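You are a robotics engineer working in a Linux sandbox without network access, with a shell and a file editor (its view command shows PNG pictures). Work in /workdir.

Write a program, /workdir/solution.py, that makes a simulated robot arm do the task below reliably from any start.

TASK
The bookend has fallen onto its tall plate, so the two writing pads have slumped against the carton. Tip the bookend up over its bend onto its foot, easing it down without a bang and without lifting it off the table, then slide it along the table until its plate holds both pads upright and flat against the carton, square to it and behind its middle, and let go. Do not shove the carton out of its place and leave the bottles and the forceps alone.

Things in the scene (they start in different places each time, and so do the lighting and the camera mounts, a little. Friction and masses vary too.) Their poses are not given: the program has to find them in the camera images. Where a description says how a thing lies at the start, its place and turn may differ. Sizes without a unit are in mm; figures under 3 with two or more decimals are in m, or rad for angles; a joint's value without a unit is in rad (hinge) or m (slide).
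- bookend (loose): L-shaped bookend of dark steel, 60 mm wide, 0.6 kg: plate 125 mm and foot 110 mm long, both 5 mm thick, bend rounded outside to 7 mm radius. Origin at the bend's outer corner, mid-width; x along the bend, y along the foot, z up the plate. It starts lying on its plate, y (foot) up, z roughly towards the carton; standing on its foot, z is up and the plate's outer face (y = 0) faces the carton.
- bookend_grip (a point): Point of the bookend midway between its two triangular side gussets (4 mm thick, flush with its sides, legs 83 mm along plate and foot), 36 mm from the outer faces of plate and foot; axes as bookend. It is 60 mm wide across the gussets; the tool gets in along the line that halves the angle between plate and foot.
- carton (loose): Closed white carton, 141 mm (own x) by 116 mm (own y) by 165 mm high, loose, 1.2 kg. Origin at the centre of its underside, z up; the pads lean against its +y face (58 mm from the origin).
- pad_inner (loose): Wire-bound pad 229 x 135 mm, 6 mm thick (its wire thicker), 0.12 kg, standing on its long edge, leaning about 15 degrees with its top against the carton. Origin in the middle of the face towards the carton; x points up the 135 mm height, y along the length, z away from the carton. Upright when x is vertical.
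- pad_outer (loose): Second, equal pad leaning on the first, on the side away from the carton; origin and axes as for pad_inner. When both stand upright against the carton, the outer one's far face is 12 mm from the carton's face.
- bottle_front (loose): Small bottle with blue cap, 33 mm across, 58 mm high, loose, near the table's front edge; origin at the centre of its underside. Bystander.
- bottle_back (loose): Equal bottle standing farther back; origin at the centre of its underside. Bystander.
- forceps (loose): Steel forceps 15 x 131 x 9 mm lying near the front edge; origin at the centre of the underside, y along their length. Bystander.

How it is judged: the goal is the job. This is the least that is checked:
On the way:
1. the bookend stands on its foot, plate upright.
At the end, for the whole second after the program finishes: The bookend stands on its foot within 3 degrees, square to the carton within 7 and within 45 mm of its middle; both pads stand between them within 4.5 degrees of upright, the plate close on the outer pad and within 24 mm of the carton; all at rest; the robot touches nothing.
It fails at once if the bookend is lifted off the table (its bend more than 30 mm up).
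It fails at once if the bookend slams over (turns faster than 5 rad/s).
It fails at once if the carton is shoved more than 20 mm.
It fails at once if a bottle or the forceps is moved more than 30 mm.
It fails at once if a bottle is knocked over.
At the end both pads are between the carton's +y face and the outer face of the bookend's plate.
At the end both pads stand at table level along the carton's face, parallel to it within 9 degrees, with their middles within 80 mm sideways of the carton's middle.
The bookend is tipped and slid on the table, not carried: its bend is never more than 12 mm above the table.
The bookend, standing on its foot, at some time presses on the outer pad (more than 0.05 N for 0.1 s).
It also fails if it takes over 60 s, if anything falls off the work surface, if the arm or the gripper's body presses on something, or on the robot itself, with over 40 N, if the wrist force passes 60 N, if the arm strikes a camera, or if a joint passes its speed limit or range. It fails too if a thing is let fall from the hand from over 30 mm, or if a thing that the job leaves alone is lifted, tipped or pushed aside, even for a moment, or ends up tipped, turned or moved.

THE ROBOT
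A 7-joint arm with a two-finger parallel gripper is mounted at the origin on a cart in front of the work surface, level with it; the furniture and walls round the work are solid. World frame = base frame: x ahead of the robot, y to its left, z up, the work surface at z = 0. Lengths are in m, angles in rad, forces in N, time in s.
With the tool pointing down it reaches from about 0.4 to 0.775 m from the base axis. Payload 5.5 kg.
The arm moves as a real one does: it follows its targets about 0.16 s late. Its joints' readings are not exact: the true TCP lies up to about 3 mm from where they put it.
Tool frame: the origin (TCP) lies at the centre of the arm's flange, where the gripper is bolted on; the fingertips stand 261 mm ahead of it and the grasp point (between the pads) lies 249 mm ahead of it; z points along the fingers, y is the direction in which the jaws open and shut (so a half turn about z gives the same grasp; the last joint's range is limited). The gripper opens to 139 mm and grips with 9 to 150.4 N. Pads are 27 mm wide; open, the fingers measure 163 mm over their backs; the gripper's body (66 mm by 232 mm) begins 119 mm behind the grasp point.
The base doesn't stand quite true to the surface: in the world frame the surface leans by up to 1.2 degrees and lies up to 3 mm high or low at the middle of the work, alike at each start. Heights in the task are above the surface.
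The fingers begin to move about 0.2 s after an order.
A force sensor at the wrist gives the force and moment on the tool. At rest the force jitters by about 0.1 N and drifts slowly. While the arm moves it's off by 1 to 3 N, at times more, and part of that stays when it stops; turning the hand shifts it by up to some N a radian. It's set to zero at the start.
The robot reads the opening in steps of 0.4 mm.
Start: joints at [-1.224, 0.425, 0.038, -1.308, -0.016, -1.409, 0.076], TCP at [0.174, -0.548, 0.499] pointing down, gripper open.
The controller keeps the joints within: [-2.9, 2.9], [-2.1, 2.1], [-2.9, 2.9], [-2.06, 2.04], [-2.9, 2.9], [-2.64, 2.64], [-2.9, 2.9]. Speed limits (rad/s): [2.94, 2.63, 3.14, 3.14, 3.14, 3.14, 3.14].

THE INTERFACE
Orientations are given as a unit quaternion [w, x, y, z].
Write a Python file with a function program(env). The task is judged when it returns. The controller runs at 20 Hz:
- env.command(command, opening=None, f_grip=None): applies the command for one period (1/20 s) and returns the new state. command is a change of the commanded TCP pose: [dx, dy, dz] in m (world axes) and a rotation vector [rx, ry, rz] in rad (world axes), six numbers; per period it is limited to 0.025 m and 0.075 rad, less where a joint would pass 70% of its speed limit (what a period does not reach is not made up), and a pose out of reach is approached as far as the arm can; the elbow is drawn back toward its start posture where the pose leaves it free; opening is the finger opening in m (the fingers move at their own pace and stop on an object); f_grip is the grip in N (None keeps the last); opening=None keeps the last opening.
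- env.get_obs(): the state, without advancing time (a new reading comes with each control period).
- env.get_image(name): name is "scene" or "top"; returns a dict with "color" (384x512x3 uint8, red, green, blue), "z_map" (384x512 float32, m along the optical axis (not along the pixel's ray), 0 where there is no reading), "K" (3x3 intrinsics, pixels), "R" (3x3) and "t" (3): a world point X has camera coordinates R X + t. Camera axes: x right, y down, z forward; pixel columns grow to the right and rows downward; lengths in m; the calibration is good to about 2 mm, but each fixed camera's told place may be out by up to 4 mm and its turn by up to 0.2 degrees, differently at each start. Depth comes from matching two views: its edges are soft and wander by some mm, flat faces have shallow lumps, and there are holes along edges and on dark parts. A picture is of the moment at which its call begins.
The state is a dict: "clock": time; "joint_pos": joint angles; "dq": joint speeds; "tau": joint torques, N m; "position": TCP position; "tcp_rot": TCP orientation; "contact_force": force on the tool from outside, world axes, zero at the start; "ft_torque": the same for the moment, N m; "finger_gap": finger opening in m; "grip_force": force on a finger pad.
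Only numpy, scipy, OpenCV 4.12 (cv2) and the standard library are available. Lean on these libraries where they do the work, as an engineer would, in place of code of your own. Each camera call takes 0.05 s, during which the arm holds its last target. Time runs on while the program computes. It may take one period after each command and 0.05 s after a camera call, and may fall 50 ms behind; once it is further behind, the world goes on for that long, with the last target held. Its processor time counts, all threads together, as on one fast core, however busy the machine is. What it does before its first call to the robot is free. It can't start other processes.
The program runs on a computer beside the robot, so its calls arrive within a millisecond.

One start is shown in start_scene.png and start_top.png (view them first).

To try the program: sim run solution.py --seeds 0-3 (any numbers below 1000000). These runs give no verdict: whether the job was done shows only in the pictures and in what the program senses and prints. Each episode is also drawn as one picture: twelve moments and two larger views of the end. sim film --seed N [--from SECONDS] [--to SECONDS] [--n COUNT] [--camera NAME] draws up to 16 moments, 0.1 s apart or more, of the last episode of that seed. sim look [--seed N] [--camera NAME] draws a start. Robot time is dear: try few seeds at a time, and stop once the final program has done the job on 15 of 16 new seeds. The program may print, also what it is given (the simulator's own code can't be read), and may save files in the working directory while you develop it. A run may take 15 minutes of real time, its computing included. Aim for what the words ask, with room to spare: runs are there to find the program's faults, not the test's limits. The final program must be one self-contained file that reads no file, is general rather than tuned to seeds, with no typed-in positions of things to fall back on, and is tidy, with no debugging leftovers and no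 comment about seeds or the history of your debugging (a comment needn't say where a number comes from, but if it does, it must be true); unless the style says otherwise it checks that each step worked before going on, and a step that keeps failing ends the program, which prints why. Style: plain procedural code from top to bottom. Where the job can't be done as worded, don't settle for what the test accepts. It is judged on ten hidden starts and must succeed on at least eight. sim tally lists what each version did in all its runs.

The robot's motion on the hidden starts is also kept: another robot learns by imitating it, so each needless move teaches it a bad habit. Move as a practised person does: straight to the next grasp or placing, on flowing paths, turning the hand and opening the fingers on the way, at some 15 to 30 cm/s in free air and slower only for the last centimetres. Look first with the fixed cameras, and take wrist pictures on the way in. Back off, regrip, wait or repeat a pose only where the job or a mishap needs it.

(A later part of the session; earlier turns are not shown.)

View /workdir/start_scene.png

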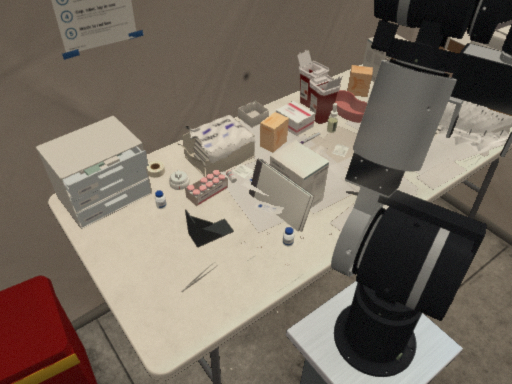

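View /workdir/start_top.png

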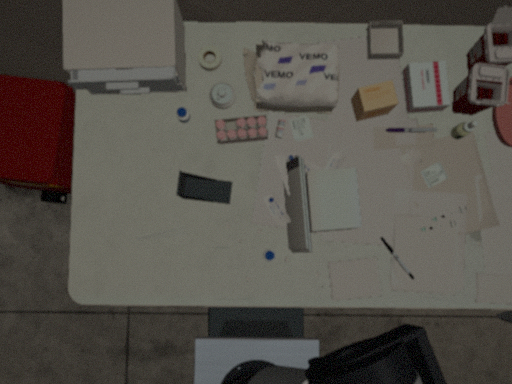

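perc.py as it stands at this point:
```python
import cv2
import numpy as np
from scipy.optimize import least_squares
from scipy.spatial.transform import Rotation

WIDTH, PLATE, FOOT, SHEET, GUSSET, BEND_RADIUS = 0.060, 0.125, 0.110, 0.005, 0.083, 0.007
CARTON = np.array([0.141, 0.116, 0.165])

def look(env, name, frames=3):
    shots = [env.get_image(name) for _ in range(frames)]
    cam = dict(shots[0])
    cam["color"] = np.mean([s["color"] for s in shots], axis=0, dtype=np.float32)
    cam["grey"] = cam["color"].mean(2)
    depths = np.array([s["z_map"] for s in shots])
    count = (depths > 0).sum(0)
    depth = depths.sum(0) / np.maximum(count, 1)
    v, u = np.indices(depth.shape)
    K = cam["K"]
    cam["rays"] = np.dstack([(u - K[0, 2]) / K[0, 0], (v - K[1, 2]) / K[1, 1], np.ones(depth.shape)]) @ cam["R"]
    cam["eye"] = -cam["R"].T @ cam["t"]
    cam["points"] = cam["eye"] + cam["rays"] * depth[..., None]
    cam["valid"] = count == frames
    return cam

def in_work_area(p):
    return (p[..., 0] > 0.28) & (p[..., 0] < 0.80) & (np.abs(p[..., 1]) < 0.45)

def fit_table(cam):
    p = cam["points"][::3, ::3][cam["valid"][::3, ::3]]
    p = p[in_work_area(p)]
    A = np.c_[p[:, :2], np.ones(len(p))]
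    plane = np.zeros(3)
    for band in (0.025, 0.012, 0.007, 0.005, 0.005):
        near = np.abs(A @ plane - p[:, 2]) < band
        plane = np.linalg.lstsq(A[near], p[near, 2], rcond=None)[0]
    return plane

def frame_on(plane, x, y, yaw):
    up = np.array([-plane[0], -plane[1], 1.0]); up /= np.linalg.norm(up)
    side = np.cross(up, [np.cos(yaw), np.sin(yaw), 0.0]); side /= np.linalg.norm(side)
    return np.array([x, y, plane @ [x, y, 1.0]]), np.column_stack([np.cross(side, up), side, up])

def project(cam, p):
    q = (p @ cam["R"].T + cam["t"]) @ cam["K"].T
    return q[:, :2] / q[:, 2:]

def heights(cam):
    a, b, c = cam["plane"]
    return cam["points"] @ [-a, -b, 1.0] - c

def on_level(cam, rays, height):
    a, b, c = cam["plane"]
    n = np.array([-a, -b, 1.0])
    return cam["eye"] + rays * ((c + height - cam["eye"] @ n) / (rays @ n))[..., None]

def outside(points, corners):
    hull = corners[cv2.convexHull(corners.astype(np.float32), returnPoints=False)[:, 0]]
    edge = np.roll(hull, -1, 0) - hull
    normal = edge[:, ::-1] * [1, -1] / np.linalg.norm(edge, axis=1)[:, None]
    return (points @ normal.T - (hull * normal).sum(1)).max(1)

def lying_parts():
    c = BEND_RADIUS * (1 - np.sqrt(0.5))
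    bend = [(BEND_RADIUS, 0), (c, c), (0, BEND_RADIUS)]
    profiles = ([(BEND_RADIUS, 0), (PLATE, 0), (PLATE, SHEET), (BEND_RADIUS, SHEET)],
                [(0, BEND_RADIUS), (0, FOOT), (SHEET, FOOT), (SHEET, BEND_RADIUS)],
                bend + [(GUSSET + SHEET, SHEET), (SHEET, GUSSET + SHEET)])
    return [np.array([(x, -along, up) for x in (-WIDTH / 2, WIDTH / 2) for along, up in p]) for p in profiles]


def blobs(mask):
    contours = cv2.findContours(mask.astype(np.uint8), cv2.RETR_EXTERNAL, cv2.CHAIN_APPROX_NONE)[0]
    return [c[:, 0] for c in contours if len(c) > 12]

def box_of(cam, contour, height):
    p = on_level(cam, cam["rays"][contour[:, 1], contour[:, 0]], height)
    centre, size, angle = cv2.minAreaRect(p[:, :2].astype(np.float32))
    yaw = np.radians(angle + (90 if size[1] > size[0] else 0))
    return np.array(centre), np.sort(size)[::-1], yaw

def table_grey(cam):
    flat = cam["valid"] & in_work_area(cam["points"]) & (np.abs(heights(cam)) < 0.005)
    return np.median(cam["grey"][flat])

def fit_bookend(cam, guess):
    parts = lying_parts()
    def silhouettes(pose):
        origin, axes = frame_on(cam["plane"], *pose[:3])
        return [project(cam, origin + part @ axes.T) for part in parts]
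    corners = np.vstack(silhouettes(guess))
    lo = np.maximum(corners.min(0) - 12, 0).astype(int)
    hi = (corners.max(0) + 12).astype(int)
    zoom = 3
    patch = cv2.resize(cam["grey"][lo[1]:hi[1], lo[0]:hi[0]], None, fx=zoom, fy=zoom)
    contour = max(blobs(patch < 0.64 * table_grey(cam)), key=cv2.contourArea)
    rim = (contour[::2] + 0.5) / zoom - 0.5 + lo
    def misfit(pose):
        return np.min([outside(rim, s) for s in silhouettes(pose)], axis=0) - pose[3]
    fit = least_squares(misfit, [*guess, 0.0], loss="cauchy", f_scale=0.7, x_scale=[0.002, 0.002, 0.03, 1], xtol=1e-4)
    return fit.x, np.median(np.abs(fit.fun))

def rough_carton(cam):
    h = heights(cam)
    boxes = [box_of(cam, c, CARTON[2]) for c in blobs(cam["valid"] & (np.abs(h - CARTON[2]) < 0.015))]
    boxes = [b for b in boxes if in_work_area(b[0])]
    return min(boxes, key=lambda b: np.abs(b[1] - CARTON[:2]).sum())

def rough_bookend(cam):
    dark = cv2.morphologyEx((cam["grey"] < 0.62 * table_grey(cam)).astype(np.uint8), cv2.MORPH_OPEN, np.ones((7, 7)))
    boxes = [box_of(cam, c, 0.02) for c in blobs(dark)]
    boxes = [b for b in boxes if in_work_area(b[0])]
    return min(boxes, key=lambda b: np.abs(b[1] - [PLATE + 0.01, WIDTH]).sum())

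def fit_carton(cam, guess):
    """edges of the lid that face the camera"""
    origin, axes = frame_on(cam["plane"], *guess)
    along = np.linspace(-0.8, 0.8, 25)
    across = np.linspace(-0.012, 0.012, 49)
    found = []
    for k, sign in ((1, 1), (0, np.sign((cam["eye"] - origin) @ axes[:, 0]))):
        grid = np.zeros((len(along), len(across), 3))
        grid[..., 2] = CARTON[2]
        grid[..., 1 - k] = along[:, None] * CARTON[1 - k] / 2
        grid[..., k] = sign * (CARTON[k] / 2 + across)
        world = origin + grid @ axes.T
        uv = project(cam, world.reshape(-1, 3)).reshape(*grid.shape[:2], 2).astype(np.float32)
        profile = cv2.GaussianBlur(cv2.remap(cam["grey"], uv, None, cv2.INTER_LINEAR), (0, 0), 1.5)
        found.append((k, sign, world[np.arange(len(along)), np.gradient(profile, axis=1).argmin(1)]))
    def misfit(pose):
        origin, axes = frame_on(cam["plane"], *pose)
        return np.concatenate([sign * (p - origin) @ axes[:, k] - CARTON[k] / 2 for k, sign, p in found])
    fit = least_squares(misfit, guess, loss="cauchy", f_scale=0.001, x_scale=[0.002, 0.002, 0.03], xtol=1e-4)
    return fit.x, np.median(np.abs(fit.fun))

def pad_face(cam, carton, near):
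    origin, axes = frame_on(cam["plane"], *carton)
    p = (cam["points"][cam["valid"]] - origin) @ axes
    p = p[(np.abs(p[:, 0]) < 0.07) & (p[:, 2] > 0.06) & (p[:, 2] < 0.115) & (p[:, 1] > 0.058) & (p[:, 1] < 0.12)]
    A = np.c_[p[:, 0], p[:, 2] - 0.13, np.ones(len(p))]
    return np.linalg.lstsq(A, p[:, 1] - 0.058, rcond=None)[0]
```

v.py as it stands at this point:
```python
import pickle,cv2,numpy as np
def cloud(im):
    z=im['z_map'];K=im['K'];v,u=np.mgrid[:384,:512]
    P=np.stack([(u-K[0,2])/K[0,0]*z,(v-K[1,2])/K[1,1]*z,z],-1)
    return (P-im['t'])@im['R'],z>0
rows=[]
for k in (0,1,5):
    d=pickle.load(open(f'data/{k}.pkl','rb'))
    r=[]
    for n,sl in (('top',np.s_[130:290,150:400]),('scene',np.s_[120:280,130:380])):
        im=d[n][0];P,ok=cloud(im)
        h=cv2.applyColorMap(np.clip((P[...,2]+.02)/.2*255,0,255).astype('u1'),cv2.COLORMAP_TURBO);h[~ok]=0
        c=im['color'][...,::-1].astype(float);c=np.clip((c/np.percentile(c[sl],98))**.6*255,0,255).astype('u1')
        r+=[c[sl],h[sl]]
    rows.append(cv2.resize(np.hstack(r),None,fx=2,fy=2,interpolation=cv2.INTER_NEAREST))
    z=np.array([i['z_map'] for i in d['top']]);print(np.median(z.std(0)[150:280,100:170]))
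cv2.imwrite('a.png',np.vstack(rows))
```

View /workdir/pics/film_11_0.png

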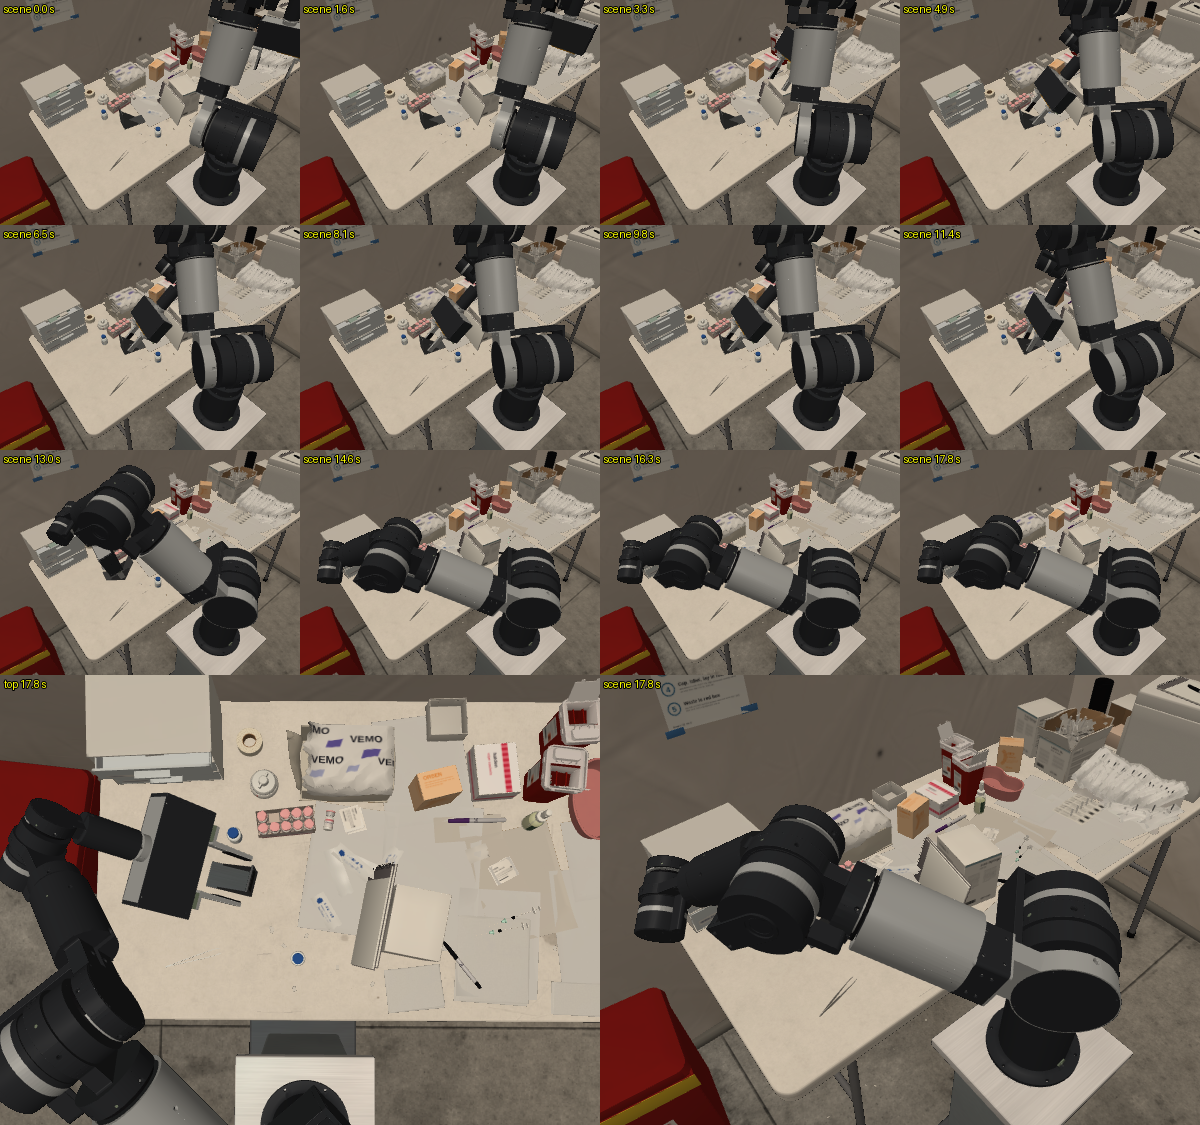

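```bash
cd /workdir; cat > kin.py <<'E'
import pickle,numpy as np
from scipy.spatial.transform import Rotation as Ro
from scipy.optimize import least_squares
def fk(q,d,s=(1,1,1,1,1,1,1),full=False):
    R=np.eye(3);p=np.zeros(3);ax=[];ps=[]
    for i in range(7):
        a=np.array([0,0,1.]) if i%2==0 else np.array([0,1.,0]);a=a*s[i]
        ax.append(R@a);ps.append(p.copy())
        R=R@Ro.from_rotvec(a*q[i]).as_matrix()
        if i%2==0:p=p+R[:,2]*d[i//2]
    return (p,R,ax,ps) if full else (p,R)
if __name__=='__main__':
  L=pickle.load(open('logs/e1.pkl','rb'))
  import itertools
  best=[]
  for s in itertools.product((1,-1),repeat=4):
    S=(1,1,s[0],s[1],s[2],s[3],1)
    f=lambda d:np.concatenate([fk(l['joint_pos'],d,S)[0]-l['position'] for l in L[::15]])
    r=least_squares(f,[.4,.4,.4,.25]);best.append((r.cost,S,r.x))
  best.sort(key=lambda b:b[0]);print(best[:2]);_,S,d=best[0]
  for l in L[::80]: print((Ro.from_matrix(fk(l['joint_pos'],d,S)[1]).inv()*Ro.from_quat(l['tcp_rot'],scalar_first=True)).as_rotvec())
  T=[l for l in L if l['tag']=='tip']
  up=np.array([-.015,.01,1])
  for l in T[10::2]:
    R=Ro.from_quat(l['tcp_rot'],scalar_first=True).as_matrix()
    c=l['position']+(.249+.027*2**.5)*R[:,2]
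    print('%.0f dz %.2f read %.2f F %.1f'%(l['a']*57.3,l['dz']*1e3,c@up*1e3,l['contact_force'][2]),np.sign(l['dq'].round(2)))
E
python3 kin.py
```

```text
[(np.float64(0.010763707640788907), (1, 1, 1, -1, 1, -1, 1), array([0.37104636, 0.37964159, 0.43484301, 0.14775114])), (np.float64(0.03292555238249677), (1, 1, 1, -1, -1, -1, 1), array([ 0.2053699 ,  0.27216782,  0.44077528, -0.14840523]))]
[-5.38167210e-17  4.42795805e-17  3.14159265e+00]
[-5.23180275e-16  0.00000000e+00 -3.14159265e+00]
[ 0.00000000e+00  5.23180275e-16 -3.14159265e+00]
[ 4.90481508e-17 -6.53975343e-17 -3.14159265e+00]
[-6.10376987e-16 -3.48786850e-16  3.14159265e+00]
0 dz -0.02 read 1.06 F -5.5 [ 0.  1.  0.  0.  0.  0. -1.]
0 dz -0.39 read 0.39 F -5.8 [ 0.  1.  0.  0.  0.  1. -1.]
0 dz -0.76 read -0.12 F -0.2 [ 0.  1.  0.  0.  1.  0. -1.]
0 dz -0.88 read -0.12 F 4.3 [0. 0. 0. 0. 0. 0. 0.]
1 dz -0.77 read -0.17 F 17.7 [ 1.  0. -1.  1.  0.  0.  1.]
1 dz -0.16 read -0.23 F 15.9 [ 1. -1. -1.  0. -1.  1.  1.]
3 dz 0.26 read -0.28 F 8.6 [ 1. -1. -1. -1. -1.  1.  1.]
4 dz 0.38 read -0.24 F 3.3 [ 1. -1. -1. -1. -1.  1.  1.]
5 dz 0.36 read -0.23 F 2.1 [ 1. -1. -1. -1. -1.  1.  1.]
7 dz 0.27 read -0.16 F -1.2 [ 1. -1. -1. -1. -1.  1.  1.]
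9 dz 0.08 read -0.14 F -0.9 [ 1. -1. -1.  0. -1.  1.  1.]
12 dz -0.06 read -0.17 F 5.0 [ 1. -1. -1.  0. -1.  1.  1.]
14 dz 0.05 read -0.16 F 6.3 [ 1. -1. -1.  1. -1.  1.  1.]
17 dz 0.14 read -0.10 F 4.1 [ 1. -1. -1.  1. -1.  1.  1.]
19 dz 0.13 read -0.04 F 1.9 [ 1. -1. -1.  1. -1.  1.  1.]
22 dz 0.07 read 0.02 F 1.8 [ 1. -1. -1.  1. -1.  1.  1.]
25 dz 0.00 read 0.06 F 1.4 [ 1. -1. -1.  1. -1.  1.  1.]
28 dz -0.08 read 0.10 F 1.1 [ 1. -1. -1.  1. -1.  1.  1.]
32 dz -0.20 read 0.31 F -6.4 [ 1.  1. -1.  1. -1.  0.  1.]
35 dz -0.60 read 0.85 F -6.3 [ 1.  1. -1.  1. -1. -1.  1.]
38 dz -1.00 read 0.86 F -6.3 [ 1.  1. -1.  1. -1. -1.  1.]
42 dz -1.39 read 0.40 F -5.7 [ 1.  1. -1.  1. -1. -1.  1.]
45 dz -1.75 read 0.05 F 4.0 [ 1.  1. -1.  1. -1. -1.  1.]
48 dz -1.71 read -0.01 F 6.2 [ 1.  1. -1.  1. -1. -1.  1.]
52 dz -1.58 read -0.06 F 7.1 [ 1.  1. -1.  1. -1. -1.  1.]
55 dz -1.45 read -0.10 F 5.5 [ 1.  1. -1.  1. -1. -1.  1.]
58 dz -1.39 read -0.14 F 3.4 [ 1.  1. -1.  1. -1. -1.  1.]
62 dz -1.40 read -0.20 F 2.9 [ 1.  1. -1.  1. -1. -1.  1.]
65 dz -1.43 read -0.25 F 2.9 [ 1.  1.  0.  1. -1. -1.  1.]
68 dz -1.47 read -0.26 F -1.1 [ 1.  1.  1.  1. -1. -1.  1.]
71 dz -1.64 read -0.32 F 0.3 [ 1.  1.  1.  1. -1. -1.  1.]
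73 dz -1.75 read -0.39 F 2.7 [ 1.  1.  1.  1. -1. -1.  1.]
76 dz -1.78 read -0.44 F 3.0 [ 1.  1.  1.  1. -1. -1.  1.]
78 dz -1.79 read -0.49 F 3.7 [ 1.  1.  1.  1. -1. -1.  1.]
81 dz -1.77 read -0.53 F 3.9 [ 1.  1.  1.  1. -1. -1.  1.]
83 dz -1.76 read -0.56 F 3.7 [ 1.  1.  1.  1. -1. -1.  1.]
85 dz -1.75 read -0.59 F 3.9 [ 1.  1.  1.  1. -1. -1.  1.]
86 dz -1.73 read -0.62 F 4.6 [ 1.  1.  1.  1. -1. -1.  1.]
87 dz -1.69 read -0.64 F 4.6 [ 1.  1.  1.  1. -1. -1.  1.]
89 dz -1.64 read -0.66 F 4.9 [ 1.  1.  1.  1. -1. -1.  1.]
89 dz -1.60 read -0.66 F 5.2 [ 1.  1.  1.  1. -1. -1.  1.]
90 dz -1.54 read -0.66 F 4.9 [ 0.  1.  1.  1. -1. -1.  1.]
90 dz -1.48 read -0.64 F 5.2 [ 0.  1.  1.  1. -1. -1.  1.]
90 dz -1.44 read -0.54 F 2.5 [ 0.  1.  1.  1. -1. -1.  1.]
90 dz -1.48 read -0.47 F 3.5 [-1.  0.  1.  1. -1. -1.  1.]
90 dz -1.41 read -0.46 F 10.0 [-1.  0.  1.  0. -1. -1.  1.]
90 dz -1.13 read -0.44 F 10.9 [-1.  0.  1.  0. -1. -1.  1.]
90 dz -0.90 read -0.42 F 7.6 [-1. -1.  1. -1. -1.  0.  1.]
90 dz -0.76 read -0.41 F 5.5 [-1. -1.  1. -1. -1.  0.  1.]
90 dz -0.70 read -0.41 F 4.2 [-1. -1.  1. -1. -1.  0.  1.]
90 dz -0.68 read -0.41 F 4.4 [-1. -1.  1. -1. -1.  0.  1.]
90 dz -0.65 read -0.41 F 4.2 [-1. -1.  1. -1. -1.  0.  1.]
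90 dz -0.62 read -0.41 F 4.5 [-1. -1.  1. -1. -1.  0.  1.]
```

```bash
cd /workdir; cat > kin.py <<'E'
import pickle,numpy as np
from scipy.spatial.transform import Rotation as Ro
from scipy.optimize import least_squares
S=(1,1,1,-1,1,-1,1)
def fk(q,d):
    R=np.eye(3);p=np.zeros(3);ax=[];ps=[]
    for i in range(7):
        a=(np.array([0,0,1.]) if i%2==0 else np.array([0,1.,0]))*S[i]
        ax.append(R@a);ps.append(p.copy())
        R=R@Ro.from_rotvec(a*q[i]).as_matrix()
        p=p+R@d[3*i:3*i+3]
    J=np.array([np.r_[np.cross(a,p-o),a] for a,o in zip(ax,ps)]).T
    return p,R@np.diag([-1,-1,1]),J,ps
if __name__=='__main__':
  L=pickle.load(open('logs/e1.pkl','rb'))
  f=lambda d:np.r_[np.concatenate([fk(l['joint_pos'],d)[0]-l['position'] for l in L[::5]]),1e-5*d]
  r=least_squares(f,np.zeros(21));print(r.cost,r.x.reshape(7,3).round(4));np.save('d.npy',r.x)
E
python3 kin.py
cat > reach.py <<'E'
from kin import *
d=np.load('d.npy');q0=np.array([-1.224,0.425,0.038,-1.308,-0.016,-1.409,0.076])
np.set_printoptions(precision=2,suppress=True,linewidth=200)
def go(q,g,R,n=1):
    for _ in range(n):
        p,Q,J,_=fk(q,d);e=np.r_[g-.249*R[:,2]-p,Ro.from_matrix(R@Q.T).as_rotvec()]
        Ji=J.T@np.linalg.inv(J@J.T+1e-5*np.eye(6))
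        q=q+np.clip(Ji@e,-.2,.2)+(np.eye(7)-Ji@J)@(q0-q)*.05
    return q,np.linalg.norm(e[:3])
def pose(x,y,yaw,a,t0):
    A=Ro.from_rotvec([0,0,yaw]).as_matrix();z=A@[0,np.sin(t0),-np.cos(t0)];Y=-A[:,0];R=np.column_stack([np.cross(Y,z),Y,z])
    Q=Ro.from_rotvec(-A[:,0]*a).as_matrix();return np.array([x,y,0])+Q@A@[0,-.034,.034],Q@R
for t0 in (45,55):
 for x,y,yaw in [(.545,.123,-13.6),(.56,.2,-20),(.56,.2,0),(.52,.2,-10),(.48,.12,20),(.48,.12,-20),(.48,.2,20)]:
    q=np.array([-.55,.68,.22,-1.82,.82,-.95,.84]);q,_=go(q,*pose(x,y,np.radians(yaw),0,np.radians(t0)),30);qs=[q]
    for a in np.linspace(0,np.pi/2,40): q,e=go(q,*pose(x,y,np.radians(yaw),a,np.radians(t0)),2);qs.append(q)
    qs=np.array(qs);print(t0,x,y,yaw,qs[0],qs[-1],'q4min %.2f err %.4f'%(qs[:,3].min(),e))
E
python3 reach.py
```

```text
1.5696630408874725e-11 [[-0.      0.0496  0.3235]
 [ 0.      0.0496  0.2335]
 [-0.     -0.038   0.2335]
 [-0.     -0.038   0.1913]
 [ 0.     -0.0299  0.1913]
 [-0.     -0.0299  0.0934]
 [-0.      0.      0.0934]]
45 0.545 0.123 -13.6 [-0.57  0.68  0.25 -1.82  0.79 -0.95  0.87] [ 0.73  1.21 -0.16 -0.88 -0.33 -1.68  2.5 ] q4min -1.82 err 0.0004
45 0.56 0.2 -20 [-0.46  0.63  0.28 -1.95  0.99 -0.76  0.88] [ 0.69  1.59  0.13  0.04 -0.6  -2.26  2.44] q4min -1.95 err 0.0051
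45 0.56 0.2 0 [-0.43  0.76  0.32 -1.64  0.65 -1.03  0.98] [ 0.85  1.21 -0.12 -0.87 -0.42 -1.65  2.44] q4min -1.66 err 0.0004
45 0.52 0.2 -10 [-0.47  0.65  0.28 -1.9   0.85 -0.87  0.86] [ 0.82  1.23 -0.1  -0.8  -0.35 -1.77  2.55] q4min -1.90 err 0.0005
45 0.48 0.12 20 [-0.49  0.83  0.34 -1.49  0.42 -1.32  0.82] [ 1.03  0.85 -0.16 -1.73 -0.6  -1.1   2.55] q4min -1.89 err 0.0002
45 0.48 0.12 -20 [-0.64  0.59  0.2  -2.06  0.94 -0.87  0.69] [ 0.75  1.13 -0.16 -1.03 -0.26 -1.66  2.62] q4min -2.06 err 0.0003
45 0.48 0.2 20 [-0.38  0.8   0.35 -1.56  0.48 -1.22  0.88] [ 1.07  0.92 -0.1  -1.53 -0.55 -1.27  2.53] q4min -1.80 err 0.0002
55 0.545 0.123 -13.6 [-0.7   0.81  0.3  -1.78  0.85 -1.05  0.72] [ 0.7   1.05 -0.16 -1.08 -0.26 -1.49  2.47] q4min -1.82 err 0.0003
55 0.56 0.2 -20 [-0.62  0.75  0.33 -1.95  1.09 -0.86  0.64] [ 0.68  1.22 -0.06 -0.66 -0.27 -1.78  2.57] q4min -1.95 err 0.0007
55 0.56 0.2 0 [-0.54  0.88  0.38 -1.59  0.71 -1.12  0.86] [ 0.81  1.06 -0.12 -1.05 -0.34 -1.47  2.41] q4min -1.66 err 0.0003
55 0.52 0.2 -10 [-0.61  0.78  0.33 -1.88  0.92 -0.97  0.68] [ 0.79  1.06 -0.11 -1.02 -0.28 -1.55  2.54] q4min -1.90 err 0.0003
55 0.48 0.12 20 [-0.57  0.97  0.39 -1.39  0.43 -1.45  0.79] [ 0.94  0.73 -0.14 -1.81 -0.54 -0.99  2.43] q4min -1.89 err 0.0001
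55 0.48 0.12 -20 [-0.78  0.74  0.24 -2.03  0.99 -0.97  0.51] [ 0.72  0.98 -0.16 -1.23 -0.21 -1.46  2.6 ] q4min -2.06 err 0.0003
55 0.48 0.2 20 [-0.48  0.93  0.41 -1.47  0.5  -1.34  0.82] [ 0.98  0.8  -0.08 -1.62 -0.5  -1.13  2.45] q4min -1.80 err 0.0002
```

```bash
cd /workdir; cat > solution.py <<'E'
"""Tip the fallen bookend onto its foot and slide it against the two pads.

Poses on the table are (x, y, yaw). Their frame has z along the table's normal
and y pointing away from the carton. A bookend's pose is that of its bend.
"""
import cv2
import numpy as np
from scipy.interpolate import BSpline
from scipy.optimize import least_squares
from scipy.spatial.transform import Rotation

# Things (m)
WIDTH, PLATE, FOOT, SHEET, GUSSET, BEND_RADIUS = 0.060, 0.125, 0.110, 0.005, 0.083, 0.007
CARTON = np.array([0.141, 0.116, 0.165])
PAD_LENGTH, PAD_HEIGHT, PAD_STACK = 0.229, 0.135, 0.012
BOTTLE_RADIUS, BOTTLE_HEIGHT = 0.0165, 0.058

# Robot
DT = 0.05                 # s, control period
REACH = 0.249             # m, flange to grasp point
GRIP_INSET = 0.034        # m, grasp point from the outer faces of plate and foot
OPENING = 0.090           # m, finger opening on the way in and out
FIRM_GRIP, SOFT_GRIP = 120.0, 20.0    # N

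# Contact
TIP_PRESS, SLIDE_PRESS = 14.0, 5.0    # N, with which the hand keeps the bookend on the table
PRESS_GAIN = 1.6e-5       # m per N per period
FORCE_LIMIT = 45.0        # N
CREEP_SPEED = 0.008       # m/s
CREEP_RANGE = 0.010       # m either side of where the cameras put the end of the slide


class StepFailed(Exception):
    pass


def require(condition, why):
    if not condition:
        raise StepFailed(why)


# ---------------------------------------------------------------- geometry

def turn(rotation_vector):
    return Rotation.from_rotvec(rotation_vector).as_matrix()


def frame_on(plane, pose):
    """Origin and axes of a pose on the plane z = a x + b y + c."""
    x, y, yaw = pose[:3]
    up = np.array([-plane[0], -plane[1], 1.0])
    up /= np.linalg.norm(up)
    side = np.cross(up, [np.cos(yaw), np.sin(yaw), 0.0])
    side /= np.linalg.norm(side)
    return np.array([x, y, plane @ [x, y, 1.0]]), np.column_stack([np.cross(side, up), side, up])


def y_axis(pose):
    return np.array([-np.sin(pose[2]), np.cos(pose[2])])


def smoothstep(s):
    s = np.clip(s, 0.0, 1.0)
    return s * s * (3 - 2 * s)


def paced(length, speed, acceleration, end_speed=0.0):
    """Distance covered after each period of a move from rest."""
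    covered, v = [0.0], 0.0
    while covered[-1] < length:
        braking = np.sqrt(end_speed ** 2 + 2 * acceleration * (length - covered[-1]))
        v = min(speed, v + acceleration * DT, max(braking - acceleration * DT, end_speed, acceleration * DT / 2))
        covered.append(min(length, covered[-1] + v * DT))
    return np.array(covered[1:])


def flowing_path(corners, speed, acceleration, end_speed=0.0):
    """One point per period along a polyline with rounded corners, and the distance still to go."""
    knots = np.r_[0, 0, np.linspace(0, 1, len(corners) - 1), 1, 1]
    curve = BSpline(knots, np.array(corners), 2)(np.linspace(0, 1, 400))
    arc = np.r_[0, np.cumsum(np.linalg.norm(np.diff(curve, axis=0), axis=1))]
    covered = paced(arc[-1], speed, acceleration, end_speed)
    return np.column_stack([np.interp(covered, arc, c) for c in curve.T]), arc[-1] - covered


# -------------------------------------------------------------- perception

def in_work_area(p):
    return (p[..., 0] > 0.28) & (p[..., 0] < 0.80) & (np.abs(p[..., 1]) < 0.45)


def look(env, name, frames=3):
    """Averaged picture with its point cloud, table plane and heights above the table."""
    shots = [env.get_image(name) for _ in range(frames)]
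    cam = {key: shots[0][key] for key in ("K", "R", "t")}
    cam["color"] = np.mean([s["color"] for s in shots], axis=0, dtype=np.float32)
    cam["grey"] = cv2.cvtColor(cam["color"], cv2.COLOR_RGB2GRAY)
    depths = np.array([s["z_map"] for s in shots])
    cam["valid"] = (depths > 0).all(axis=0)
    v, u = np.indices(cam["valid"].shape)
    cam["rays"] = np.dstack([u, v, np.ones(u.shape)]) @ (np.linalg.inv(cam["K"]).T @ cam["R"])
    cam["eye"] = -cam["R"].T @ cam["t"]
    cam["points"] = cam["eye"] + cam["rays"] * depths.mean(axis=0)[..., None]

    area = cam["valid"] & in_work_area(cam["points"])
    p = cam["points"][area][::5]
    rows = np.c_[p[:, :2], np.ones(len(p))]
    plane = np.zeros(3)
    for band in (0.025, 0.012, 0.007, 0.005, 0.005):
        near = np.abs(rows @ plane - p[:, 2]) < band
        require(near.sum() > 300, f"the {name} camera does not see the table")
        plane = np.linalg.lstsq(rows[near], p[near, 2], rcond=None)[0]
    cam["plane"] = plane
    cam["height"] = cam["points"] @ [-plane[0], -plane[1], 1.0] - plane[2]
    cam["table_grey"] = np.median(cam["grey"][area & (np.abs(cam["height"]) < 0.005)])
    return cam


def project(cam, points):
    q = (points @ cam["R"].T + cam["t"]) @ cam["K"].T
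    return q[..., :2] / q[..., 2:]


def outlines(mask):
    contours = cv2.findContours(mask.astype(np.uint8), cv2.RETR_EXTERNAL, cv2.CHAIN_APPROX_NONE)[0]
    return [c[:, 0] for c in contours if len(c) > 8]


def boxes(cam, mask, height):
    """Centre, size (long side first) and yaw of the mask's blobs, taken to lie at this height."""
    a, b, c = cam["plane"]
    normal = np.array([-a, -b, 1.0])
    found = []
    for outline in outlines(mask):
        rays = cam["rays"][outline[:, 1], outline[:, 0]]
        p = cam["eye"] + rays * ((c + height - cam["eye"] @ normal) / (rays @ normal))[:, None]
        centre, size, angle = cv2.minAreaRect(p[:, :2].astype(np.float32))
        if in_work_area(np.array(centre)):
            found.append((np.array(centre), np.sort(size)[::-1], np.radians(angle + 90 * (size[1] > size[0]))))
    return found


def box_of_size(cam, mask, height, size, name):
    found = [b for b in boxes(cam, mask, height) if np.abs(b[1] - size).max() < 0.025]
    require(found, f"the {name} is not in view")
    centre, _, yaw = min(found, key=lambda b: np.abs(b[1] - size).sum())
    return centre, yaw


def facing(yaw, direction):
    """Of this yaw and its half turn, the one whose y axis goes with the direction."""
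    y = np.array([-np.sin(yaw), np.cos(yaw)])
    y *= np.sign(y @ direction)
    return np.arctan2(-y[0], y[1])


def distance_outside(points, corners):
    """Signed distance of image points from the convex hull of the corners."""
    hull = corners[cv2.convexHull(corners.astype(np.float32), returnPoints=False)[:, 0]]
    edges = np.roll(hull, -1, axis=0) - hull
    normals = edges[:, ::-1] * [1, -1] / np.linalg.norm(edges, axis=1)[:, None]
    return (points @ normals.T - (hull * normals).sum(axis=1)).max(axis=1)


def fit_bookend(cam, guess):
    """Pose at which the lying bookend's silhouette matches the dark outline in the picture."""
    r, chamfer = BEND_RADIUS, BEND_RADIUS * (1 - np.sqrt(0.5))
    profiles = ([(r, 0), (PLATE, 0), (PLATE, SHEET), (r, SHEET)],
                [(0, r), (0, FOOT), (SHEET, FOOT), (SHEET, r)],
                [(r, 0), (chamfer, chamfer), (0, r), (GUSSET + SHEET, SHEET), (SHEET, GUSSET + SHEET)])
    parts = [np.array([(x, -along, up) for x in (-WIDTH / 2, WIDTH / 2) for along, up in profile])
             for profile in profiles]

    def silhouettes(pose):
        origin, axes = frame_on(cam["plane"], pose)
        return [project(cam, origin + part @ axes.T) for part in parts]

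    corners = np.vstack(silhouettes(guess))
    low = np.maximum(corners.min(axis=0) - 10, 0).astype(int)
    high = (corners.max(axis=0) + 10).astype(int)
    zoom = 3
    patch = cv2.resize(cam["grey"][low[1]:high[1], low[0]:high[0]], None, fx=zoom, fy=zoom)
    dark = outlines(patch < 0.64 * cam["table_grey"])
    require(dark, "the bookend's outline is not in view")
    rim = (max(dark, key=cv2.contourArea)[::2] + 0.5) / zoom - 0.5 + low

    def misfit(pose):     # pose[3] takes up the blur of the outline, in pixels
        return np.min([distance_outside(rim, s) for s in silhouettes(pose)], axis=0) - pose[3]

    fit = least_squares(misfit, [*guess, 0.0], loss="cauchy", f_scale=0.7,
                        x_scale=[0.002, 0.002, 0.03, 1.0], xtol=1e-4)
    require(np.median(np.abs(fit.fun)) < 0.8, "the dark outline is not that of a lying bookend")
    return fit.x[:3]


def fit_carton(cam, guess):
    """Pose from the two edges at which the carton's bright top meets the sides that the camera sees."""
    origin, axes = frame_on(cam["plane"], guess)
    along, across = np.linspace(-0.4, 0.4, 25), np.linspace(-0.014, 0.014, 57)
    edges = []
    for k in (0, 1):
        sign = np.sign((cam["eye"] - origin) @ axes[:, k])
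        grid = np.full((len(along), len(across), 3), CARTON[2])
        grid[..., 1 - k] = along[:, None] * CARTON[1 - k]
        grid[..., k] = sign * (CARTON[k] / 2 + across)
        grid = origin + grid @ axes.T
        strip = cv2.remap(cam["grey"], project(cam, grid).astype(np.float32), None, cv2.INTER_LINEAR)
        steepest = np.gradient(cv2.GaussianBlur(strip, (0, 0), 1.5), axis=1).argmin(axis=1)
        edges.append((k, sign, grid[np.arange(len(along)), steepest]))

    def misfit(pose):
        origin, axes = frame_on(cam["plane"], pose)
        return np.concatenate([sign * (p - origin) @ axes[:, k] - CARTON[k] / 2 for k, sign, p in edges])

    fit = least_squares(misfit, guess, loss="cauchy", f_scale=0.001, x_scale=[0.002, 0.002, 0.03], xtol=1e-4)
    require(np.median(np.abs(fit.fun)) < 0.0015, "the carton's top edges are not clear")
    return fit.x


def carton_top(top):
    lid = top["valid"] & (np.abs(top["height"] - CARTON[2]) < 0.015)
    return box_of_size(top, lid, CARTON[2], CARTON[:2], "carton")


def find_things(top, scene):
    """Table plane, poses of bookend and carton, and places of the bottles."""
    carton_xy, carton_yaw = carton_top(top)
    dark = cv2.morphologyEx((top["grey"] < 0.64 * top["table_grey"]).astype(np.uint8), cv2.MORPH_OPEN, np.ones((7, 7)))
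    middle, plate_yaw = box_of_size(top, dark, 0.02, [PLATE + 0.01, WIDTH], "bookend")
    away = middle - carton_xy
    rough = np.array([*middle, facing(plate_yaw + np.pi / 2, away)])
    rough[:2] += y_axis(rough) * PLATE / 2

    # The bookend, seen sharply by both cameras, shows how far their calibrations differ.
    from_top = fit_bookend(top, rough)
    from_scene = fit_bookend(scene, from_top)
    offset = (from_scene - from_top) * [1, 1, 0]
    require(np.linalg.norm(offset) < 0.025, "the cameras disagree about the bookend")
    carton = fit_carton(scene, np.array([*carton_xy, facing(carton_yaw, away)]) + offset) - offset / 2

    red, _, blue = np.moveaxis(top["color"], 2, 0)
    caps = boxes(top, blue > 1.8 * red + 5, BOTTLE_HEIGHT)
    bottles = [centre + offset[:2] / 2 for centre, size, _ in caps if 0.015 < size[1] and size[0] < 0.04]
    return (top["plane"] + scene["plane"]) / 2, (from_top + from_scene) / 2, carton, bottles


def survey(env):
    for tries_left in (2, 1, 0):
        try:
            top = look(env, "top")
            return (top, *find_things(top, look(env, "scene")))
        except StepFailed:
            if not tries_left:
                raise


# ---------------------------------------------------------------- planning

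def choose_tilt(plane, bookend, carton):
    """Lean of the tool from upright: along the bookend's bisector, or steeper to clear carton and pads."""
    origin, axes = frame_on(plane, carton)
    face = CARTON[1] / 2
    tops = np.array([(side * length / 2, y, z) for side in (-1, 1) for length, y, z in
                     ((CARTON[0], face, CARTON[2]), (PAD_LENGTH + 0.04, face + PAD_STACK, PAD_HEIGHT))])
    bend, bend_axes = frame_on(plane, bookend)
    tops = (origin + tops @ axes.T - bend) @ bend_axes - [0, -GRIP_INSET, GRIP_INSET]
    for tilt in np.radians(np.arange(45, 31, -1)):
        if (tops @ [0, -np.cos(tilt), -np.sin(tilt)]).min() > 0.06:
            return tilt
    raise StepFailed("the bookend lies too close to the carton for the hand to get in")


def hand_pose(plane, bookend, tilt, tipped=0.0):
    """Grasp point and tool axes on a bookend that is tipped up by this angle about its bend."""
    origin, axes = frame_on(plane, bookend)
    pivot = np.array([0.0, -BEND_RADIUS * (1 - 2 * tipped / (np.pi / 2)), BEND_RADIUS])
    tipping = turn([-tipped, 0, 0])
    point = pivot + tipping @ [0, BEND_RADIUS - GRIP_INSET, GRIP_INSET - BEND_RADIUS]
    fingers, jaws = np.array([0.0, np.sin(tilt), -np.cos(tilt)]), np.array([-1.0, 0.0, 0.0])
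    return origin + axes @ point, axes @ tipping @ np.column_stack([np.cross(jaws, fingers), jaws, fingers])


def bottle_clearance(poses, bottles):
    """Least gap between a bottle and the standing bookend with the fingers beside it."""
    least = np.inf
    for bottle in bottles:
        d = bottle - poses[:, :2]
        cos, sin = np.cos(poses[:, 2]), np.sin(poses[:, 2])
        across = np.abs(d[:, 0] * cos + d[:, 1] * sin) - (WIDTH / 2 + 0.02)
        along = np.abs(d[:, 1] * cos - d[:, 0] * sin - FOOT / 2) - FOOT / 2
        least = min(least, np.hypot(np.maximum(across, 0), np.maximum(along, 0)).min() - BOTTLE_RADIUS)
    return least


def plan_slide(bookend, carton, bottles):
    """Poses, one per period, that meet the pads squarely and end a little short of the carton."""
    out = y_axis(carton)
    sideways = np.array([out[1], -out[0]])
    plans = []
    for shift, bow in ((0, 0), (0, 0.03), (0, -0.03), (0.02, 0.03), (-0.02, -0.03)):
        end = carton[:2] + sideways * shift + out * (CARTON[1] / 2 + PAD_STACK + CREEP_RANGE)
        lead_in = end + out * 0.075
        corners = [bookend[:2], (bookend[:2] + lead_in) / 2 + sideways * bow, lead_in, end + out * 0.03, end]
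        points, to_go = flowing_path(corners, 0.15, 0.2, CREEP_SPEED)
        squared = smoothstep((to_go[0] - to_go) / (to_go[0] - 0.045))
        poses = np.c_[points, bookend[2] + squared * (carton[2] - bookend[2])]
        plans.append((bottle_clearance(poses, bottles), poses))
        if plans[-1][0] > 0.015:
            return poses
    clearance, poses = max(plans, key=lambda plan: plan[0])
    require(clearance > 0, "a bottle stands in the bookend's way")
    return poses


# ------------------------------------------------------------------ motion

def read_arm(env):
    """The arm's record: commanded grasp point and tool axes, last state, force zero and height correction."""
    obs = env.get_obs()
    axes = Rotation.from_quat(np.roll(obs["tcp_rot"], -1)).as_matrix()
    return {"point": obs["position"] + REACH * axes[:, 2], "axes": axes, "obs": obs,
            "zero": obs["contact_force"], "rise": 0.0}


def force(arm):
    return arm["obs"]["contact_force"] - arm["zero"]


def step(env, arm, point, axes, opening=None, grip=None):
    shift = (point - REACH * axes[:, 2]) - (arm["point"] - REACH * arm["axes"][:, 2])
    rotation = Rotation.from_matrix(axes @ arm["axes"].T).as_rotvec()
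    arm.update(point=point, axes=axes, obs=env.command(np.r_[shift, rotation], opening, grip))
    require(np.linalg.norm(force(arm)) < FORCE_LIMIT, "the hand met too much resistance")


def hold(env, arm, opening=None, grip=None):
    step(env, arm, arm["point"], arm["axes"], opening, grip)


def step_on_table(env, arm, point, axes, press):
    """One period with the bookend in hand, its height servoed so that it bears on the table."""
    arm["rise"] += PRESS_GAIN * (force(arm)[2] - press)
    require(abs(arm["rise"]) < 0.018, "the bookend does not meet the table where it should")
    require(abs(arm["obs"]["finger_gap"] - WIDTH) < 0.004, "the bookend has slipped from the fingers")
    step(env, arm, point + [0, 0, arm["rise"]], axes)


def reach_in(env, arm, point, axes):
    """Pass over the carton, turning the hand on the way, and come in along the fingers."""
    start, start_axes = arm["point"], arm["axes"]
    back = -axes[:, 2]
    above = point + back * (CARTON[2] + 0.09 - GRIP_INSET) / back[2]
    corners = [start, above + 0.25 * (start - above), above, point + back * 0.15, point]
    points, to_go = flowing_path(corners, 0.28, 0.4)
    rotation = Rotation.from_matrix(axes @ start_axes.T).as_rotvec()
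    for p, share in zip(points, smoothstep((to_go[0] - to_go) / (to_go[0] - 0.2))):
        step(env, arm, p, turn(rotation * share) @ start_axes, OPENING, SOFT_GRIP)
        require(np.linalg.norm(force(arm)) < 15, "the hand touched something on its way in")


def grasp(env, arm):
    """Close gently so that the bookend centres itself, then firmly. True if it is held across its gussets."""
    forces = []
    for opening in np.arange(OPENING, WIDTH - 0.015, -0.003):
        hold(env, arm, opening)
        forces.append(arm["obs"]["contact_force"])
    arm["zero"] = np.median(forces[3:8], axis=0)     # arm at rest, fingers not yet touching
    for _ in range(5):
        hold(env, arm, grip=FIRM_GRIP)
    return abs(arm["obs"]["finger_gap"] - WIDTH) < 0.003 and arm["obs"]["grip_force"] > SOFT_GRIP / 2


def let_go(env, arm, distance):
    """Open the fingers and draw the hand back along them."""
    for opening in np.arange(WIDTH, OPENING, 0.005):
        hold(env, arm, opening, SOFT_GRIP)
    start, axes = arm["point"], arm["axes"]
    for back in paced(distance, 0.2, 0.5):
        step(env, arm, start - axes[:, 2] * back, axes, OPENING)
    for _ in range(3):
        hold(env, arm)


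def tip_up(env, arm, plane, bookend, tilt):
    """Roll the bookend over its bend, slowing to nothing as the foot comes down."""
    angles = np.pi / 2 * np.interp(paced(1.0, 0.33, 0.3), [0, 1], [0, 1])
    bearing = []
    for angle in angles:
        press = np.interp(np.degrees(angle), [0, 8, 60, 88], [SLIDE_PRESS, TIP_PRESS, TIP_PRESS, SLIDE_PRESS])
        step_on_table(env, arm, *hand_pose(plane, bookend, tilt, angle), press)
        bearing.append(force(arm)[2])
    require(np.mean(bearing[-10:]) > -3, "the bookend does not stand on the table")


def slide_home(env, arm, plane, poses, tilt):
    for pose in poses:
        step_on_table(env, arm, *hand_pose(plane, pose, tilt, np.pi / 2), SLIDE_PRESS)
    pose = poses[-1].copy()
    for _ in np.arange(0, 1.7 * CREEP_RANGE, CREEP_SPEED * DT):
        pose[:2] -= y_axis(pose) * CREEP_SPEED * DT
        step_on_table(env, arm, *hand_pose(plane, pose, tilt, np.pi / 2), SLIDE_PRESS)


def do_job(env):
    top, plane, bookend, carton, bottles = survey(env)
    arm = read_arm(env)
    tilt = choose_tilt(plane, bookend, carton)
    standing = bookend + [*y_axis(bookend) * 0.0, 0]
    poses = plan_slide(standing, carton, bottles)
    print(bookend, carton, bottles, np.degrees(tilt), bottle_clearance(poses, bottles))
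    reach_in(env, arm, *hand_pose(plane, bookend, tilt))
    require(grasp(env, arm), "no grip")
    tip_up(env, arm, plane, bookend, tilt)
    slide_home(env, arm, plane, poses, tilt)
    let_go(env, arm, 0.08)
    look(env, "top"), look(env, "scene")


def program(env):
    try:
        do_job(env)
    except StepFailed as why:
        print("Stopped:", why)
E
python3 - <<'E'
s=open('/workdir/solution.py').read()
s=s.replace("""    pivot = np.array([0.0, -BEND_RADIUS * (1 - 2 * tipped / (np.pi / 2)), BEND_RADIUS])""","""    pivot = np.array([0.0, BEND_RADIUS * (2 * tipped / (np.pi / 2) - 1), BEND_RADIUS])""")
open('/workdir/solution.py','w').write(s)
E
cat > wrap.txt <<'E'


import pickle, sys, os
_program = program
class _Spy:
    def __init__(s, env): s.env=env; s.log=[]; s.ims=[]
    def get_obs(s): return s.env.get_obs()
    def get_image(s,n):
        im=s.env.get_image(n); s.ims.append((n,im)); return im
    def command(s,c,o=None,g=None):
        r=s.env.command(c,o,g); f=sys._getframe(1); arm=f.f_locals['arm']; cg,cR=f.f_locals['point'],f.f_locals['axes']
        while f.f_code.co_name in('step','hold','step_on_table'): f=f.f_back
        s.log.append(dict(r,tag=f.f_code.co_name,cg=cg,cR=cR,dz=arm['rise'],zero=arm['zero'])); return r
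def program(env):
    s=_Spy(env)
    try: _program(s)
    finally:
        name='logs/r%d.pkl'%(int(abs(s.ims[0][1]['t'][0])*1e7)%100000)
        pickle.dump((s.log,s.ims),open(name,'wb')); print('LOG',name)
E
cat > t3.py <<'E'
import pickle,time
from solution import *
class E:
    def __init__(s,k): s.d=pickle.load(open(f'data/{k}.pkl','rb'));s.i=0
    def get_image(s,n): s.i+=1;return s.d[n][s.i%4]
np.set_printoptions(precision=3,suppress=True,linewidth=200)
for k in range(10):
    e=E(k);t=time.process_time();top,pl,b,c,bo=survey(e)
    p=plan_slide(b,c,bo)
    r,_,bl=np.moveaxis(top['color'],2,0)
    print(k,b,c,np.degrees(choose_tilt(pl,b,c)).round(),len(p),round(bottle_clearance(p,bo),3),np.array(bo).ravel(),[(s*1e3).round().tolist() for _,s,_ in boxes(top,bl>1.8*r+5,.058)],round(time.process_time()-t,2))
E
OMP_NUM_THREADS=1 python3 t3.py
```

```text
0 [ 0.544  0.123 -0.238] [ 0.447 -0.227 -0.192] 45.0 54 0.028 [0.372 0.019 0.652 0.167] [[16.0, 16.0], [18.0, 16.0]] 0.13
1 [ 0.51   0.187 -0.035] [ 0.525 -0.134  0.182] 44.0 49 0.082 [0.659 0.207] [[17.0, 15.0], [18.0, 17.0]] 0.12
2 [0.519 0.177 0.088] [ 0.563 -0.283 -0.165] 45.0 68 0.082 [0.396 0.055 0.703 0.185] [[18.0, 17.0], [18.0, 18.0]] 0.11
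3 [0.52  0.165 0.318] [ 0.49  -0.224  0.037] 45.0 58 0.071 [0.638 0.245] [[15.0, 15.0], [18.0, 18.0]] 0.1
4 [ 0.515  0.185 -0.096] [ 0.537 -0.262 -0.163] 45.0 66 0.063 [0.41  0.033 0.712 0.209] [[17.0, 17.0], [18.0, 17.0]] 0.1
5 [0.517 0.199 0.24 ] [ 0.549 -0.255 -0.085] 45.0 67 0.061 [0.65  0.194] [[18.0, 15.0], [18.0, 15.0]] 0.1
6 [0.493 0.2   0.201] [ 0.516 -0.181 -0.048] 45.0 57 0.139 [0.709 0.202] [[15.0, 15.0], [16.0, 16.0]] 0.1
7 [ 0.502  0.133 -0.059] [ 0.506 -0.232  0.113] 45.0 54 0.045 [0.368 0.006 0.654 0.176] [[17.0, 17.0], [18.0, 18.0]] 0.1
8 [0.503 0.156 0.034] [ 0.5   -0.212 -0.114] 45.0 55 0.079 [0.366 0.035 0.676 0.179] [[17.0, 17.0], [17.0, 17.0]] 0.1
9 [0.492 0.188 0.198] [ 0.57  -0.316  0.111] 45.0 73 0.042 [0.403 0.067 0.694 0.224] [[18.0, 17.0], [18.0, 16.0]] 0.1
```

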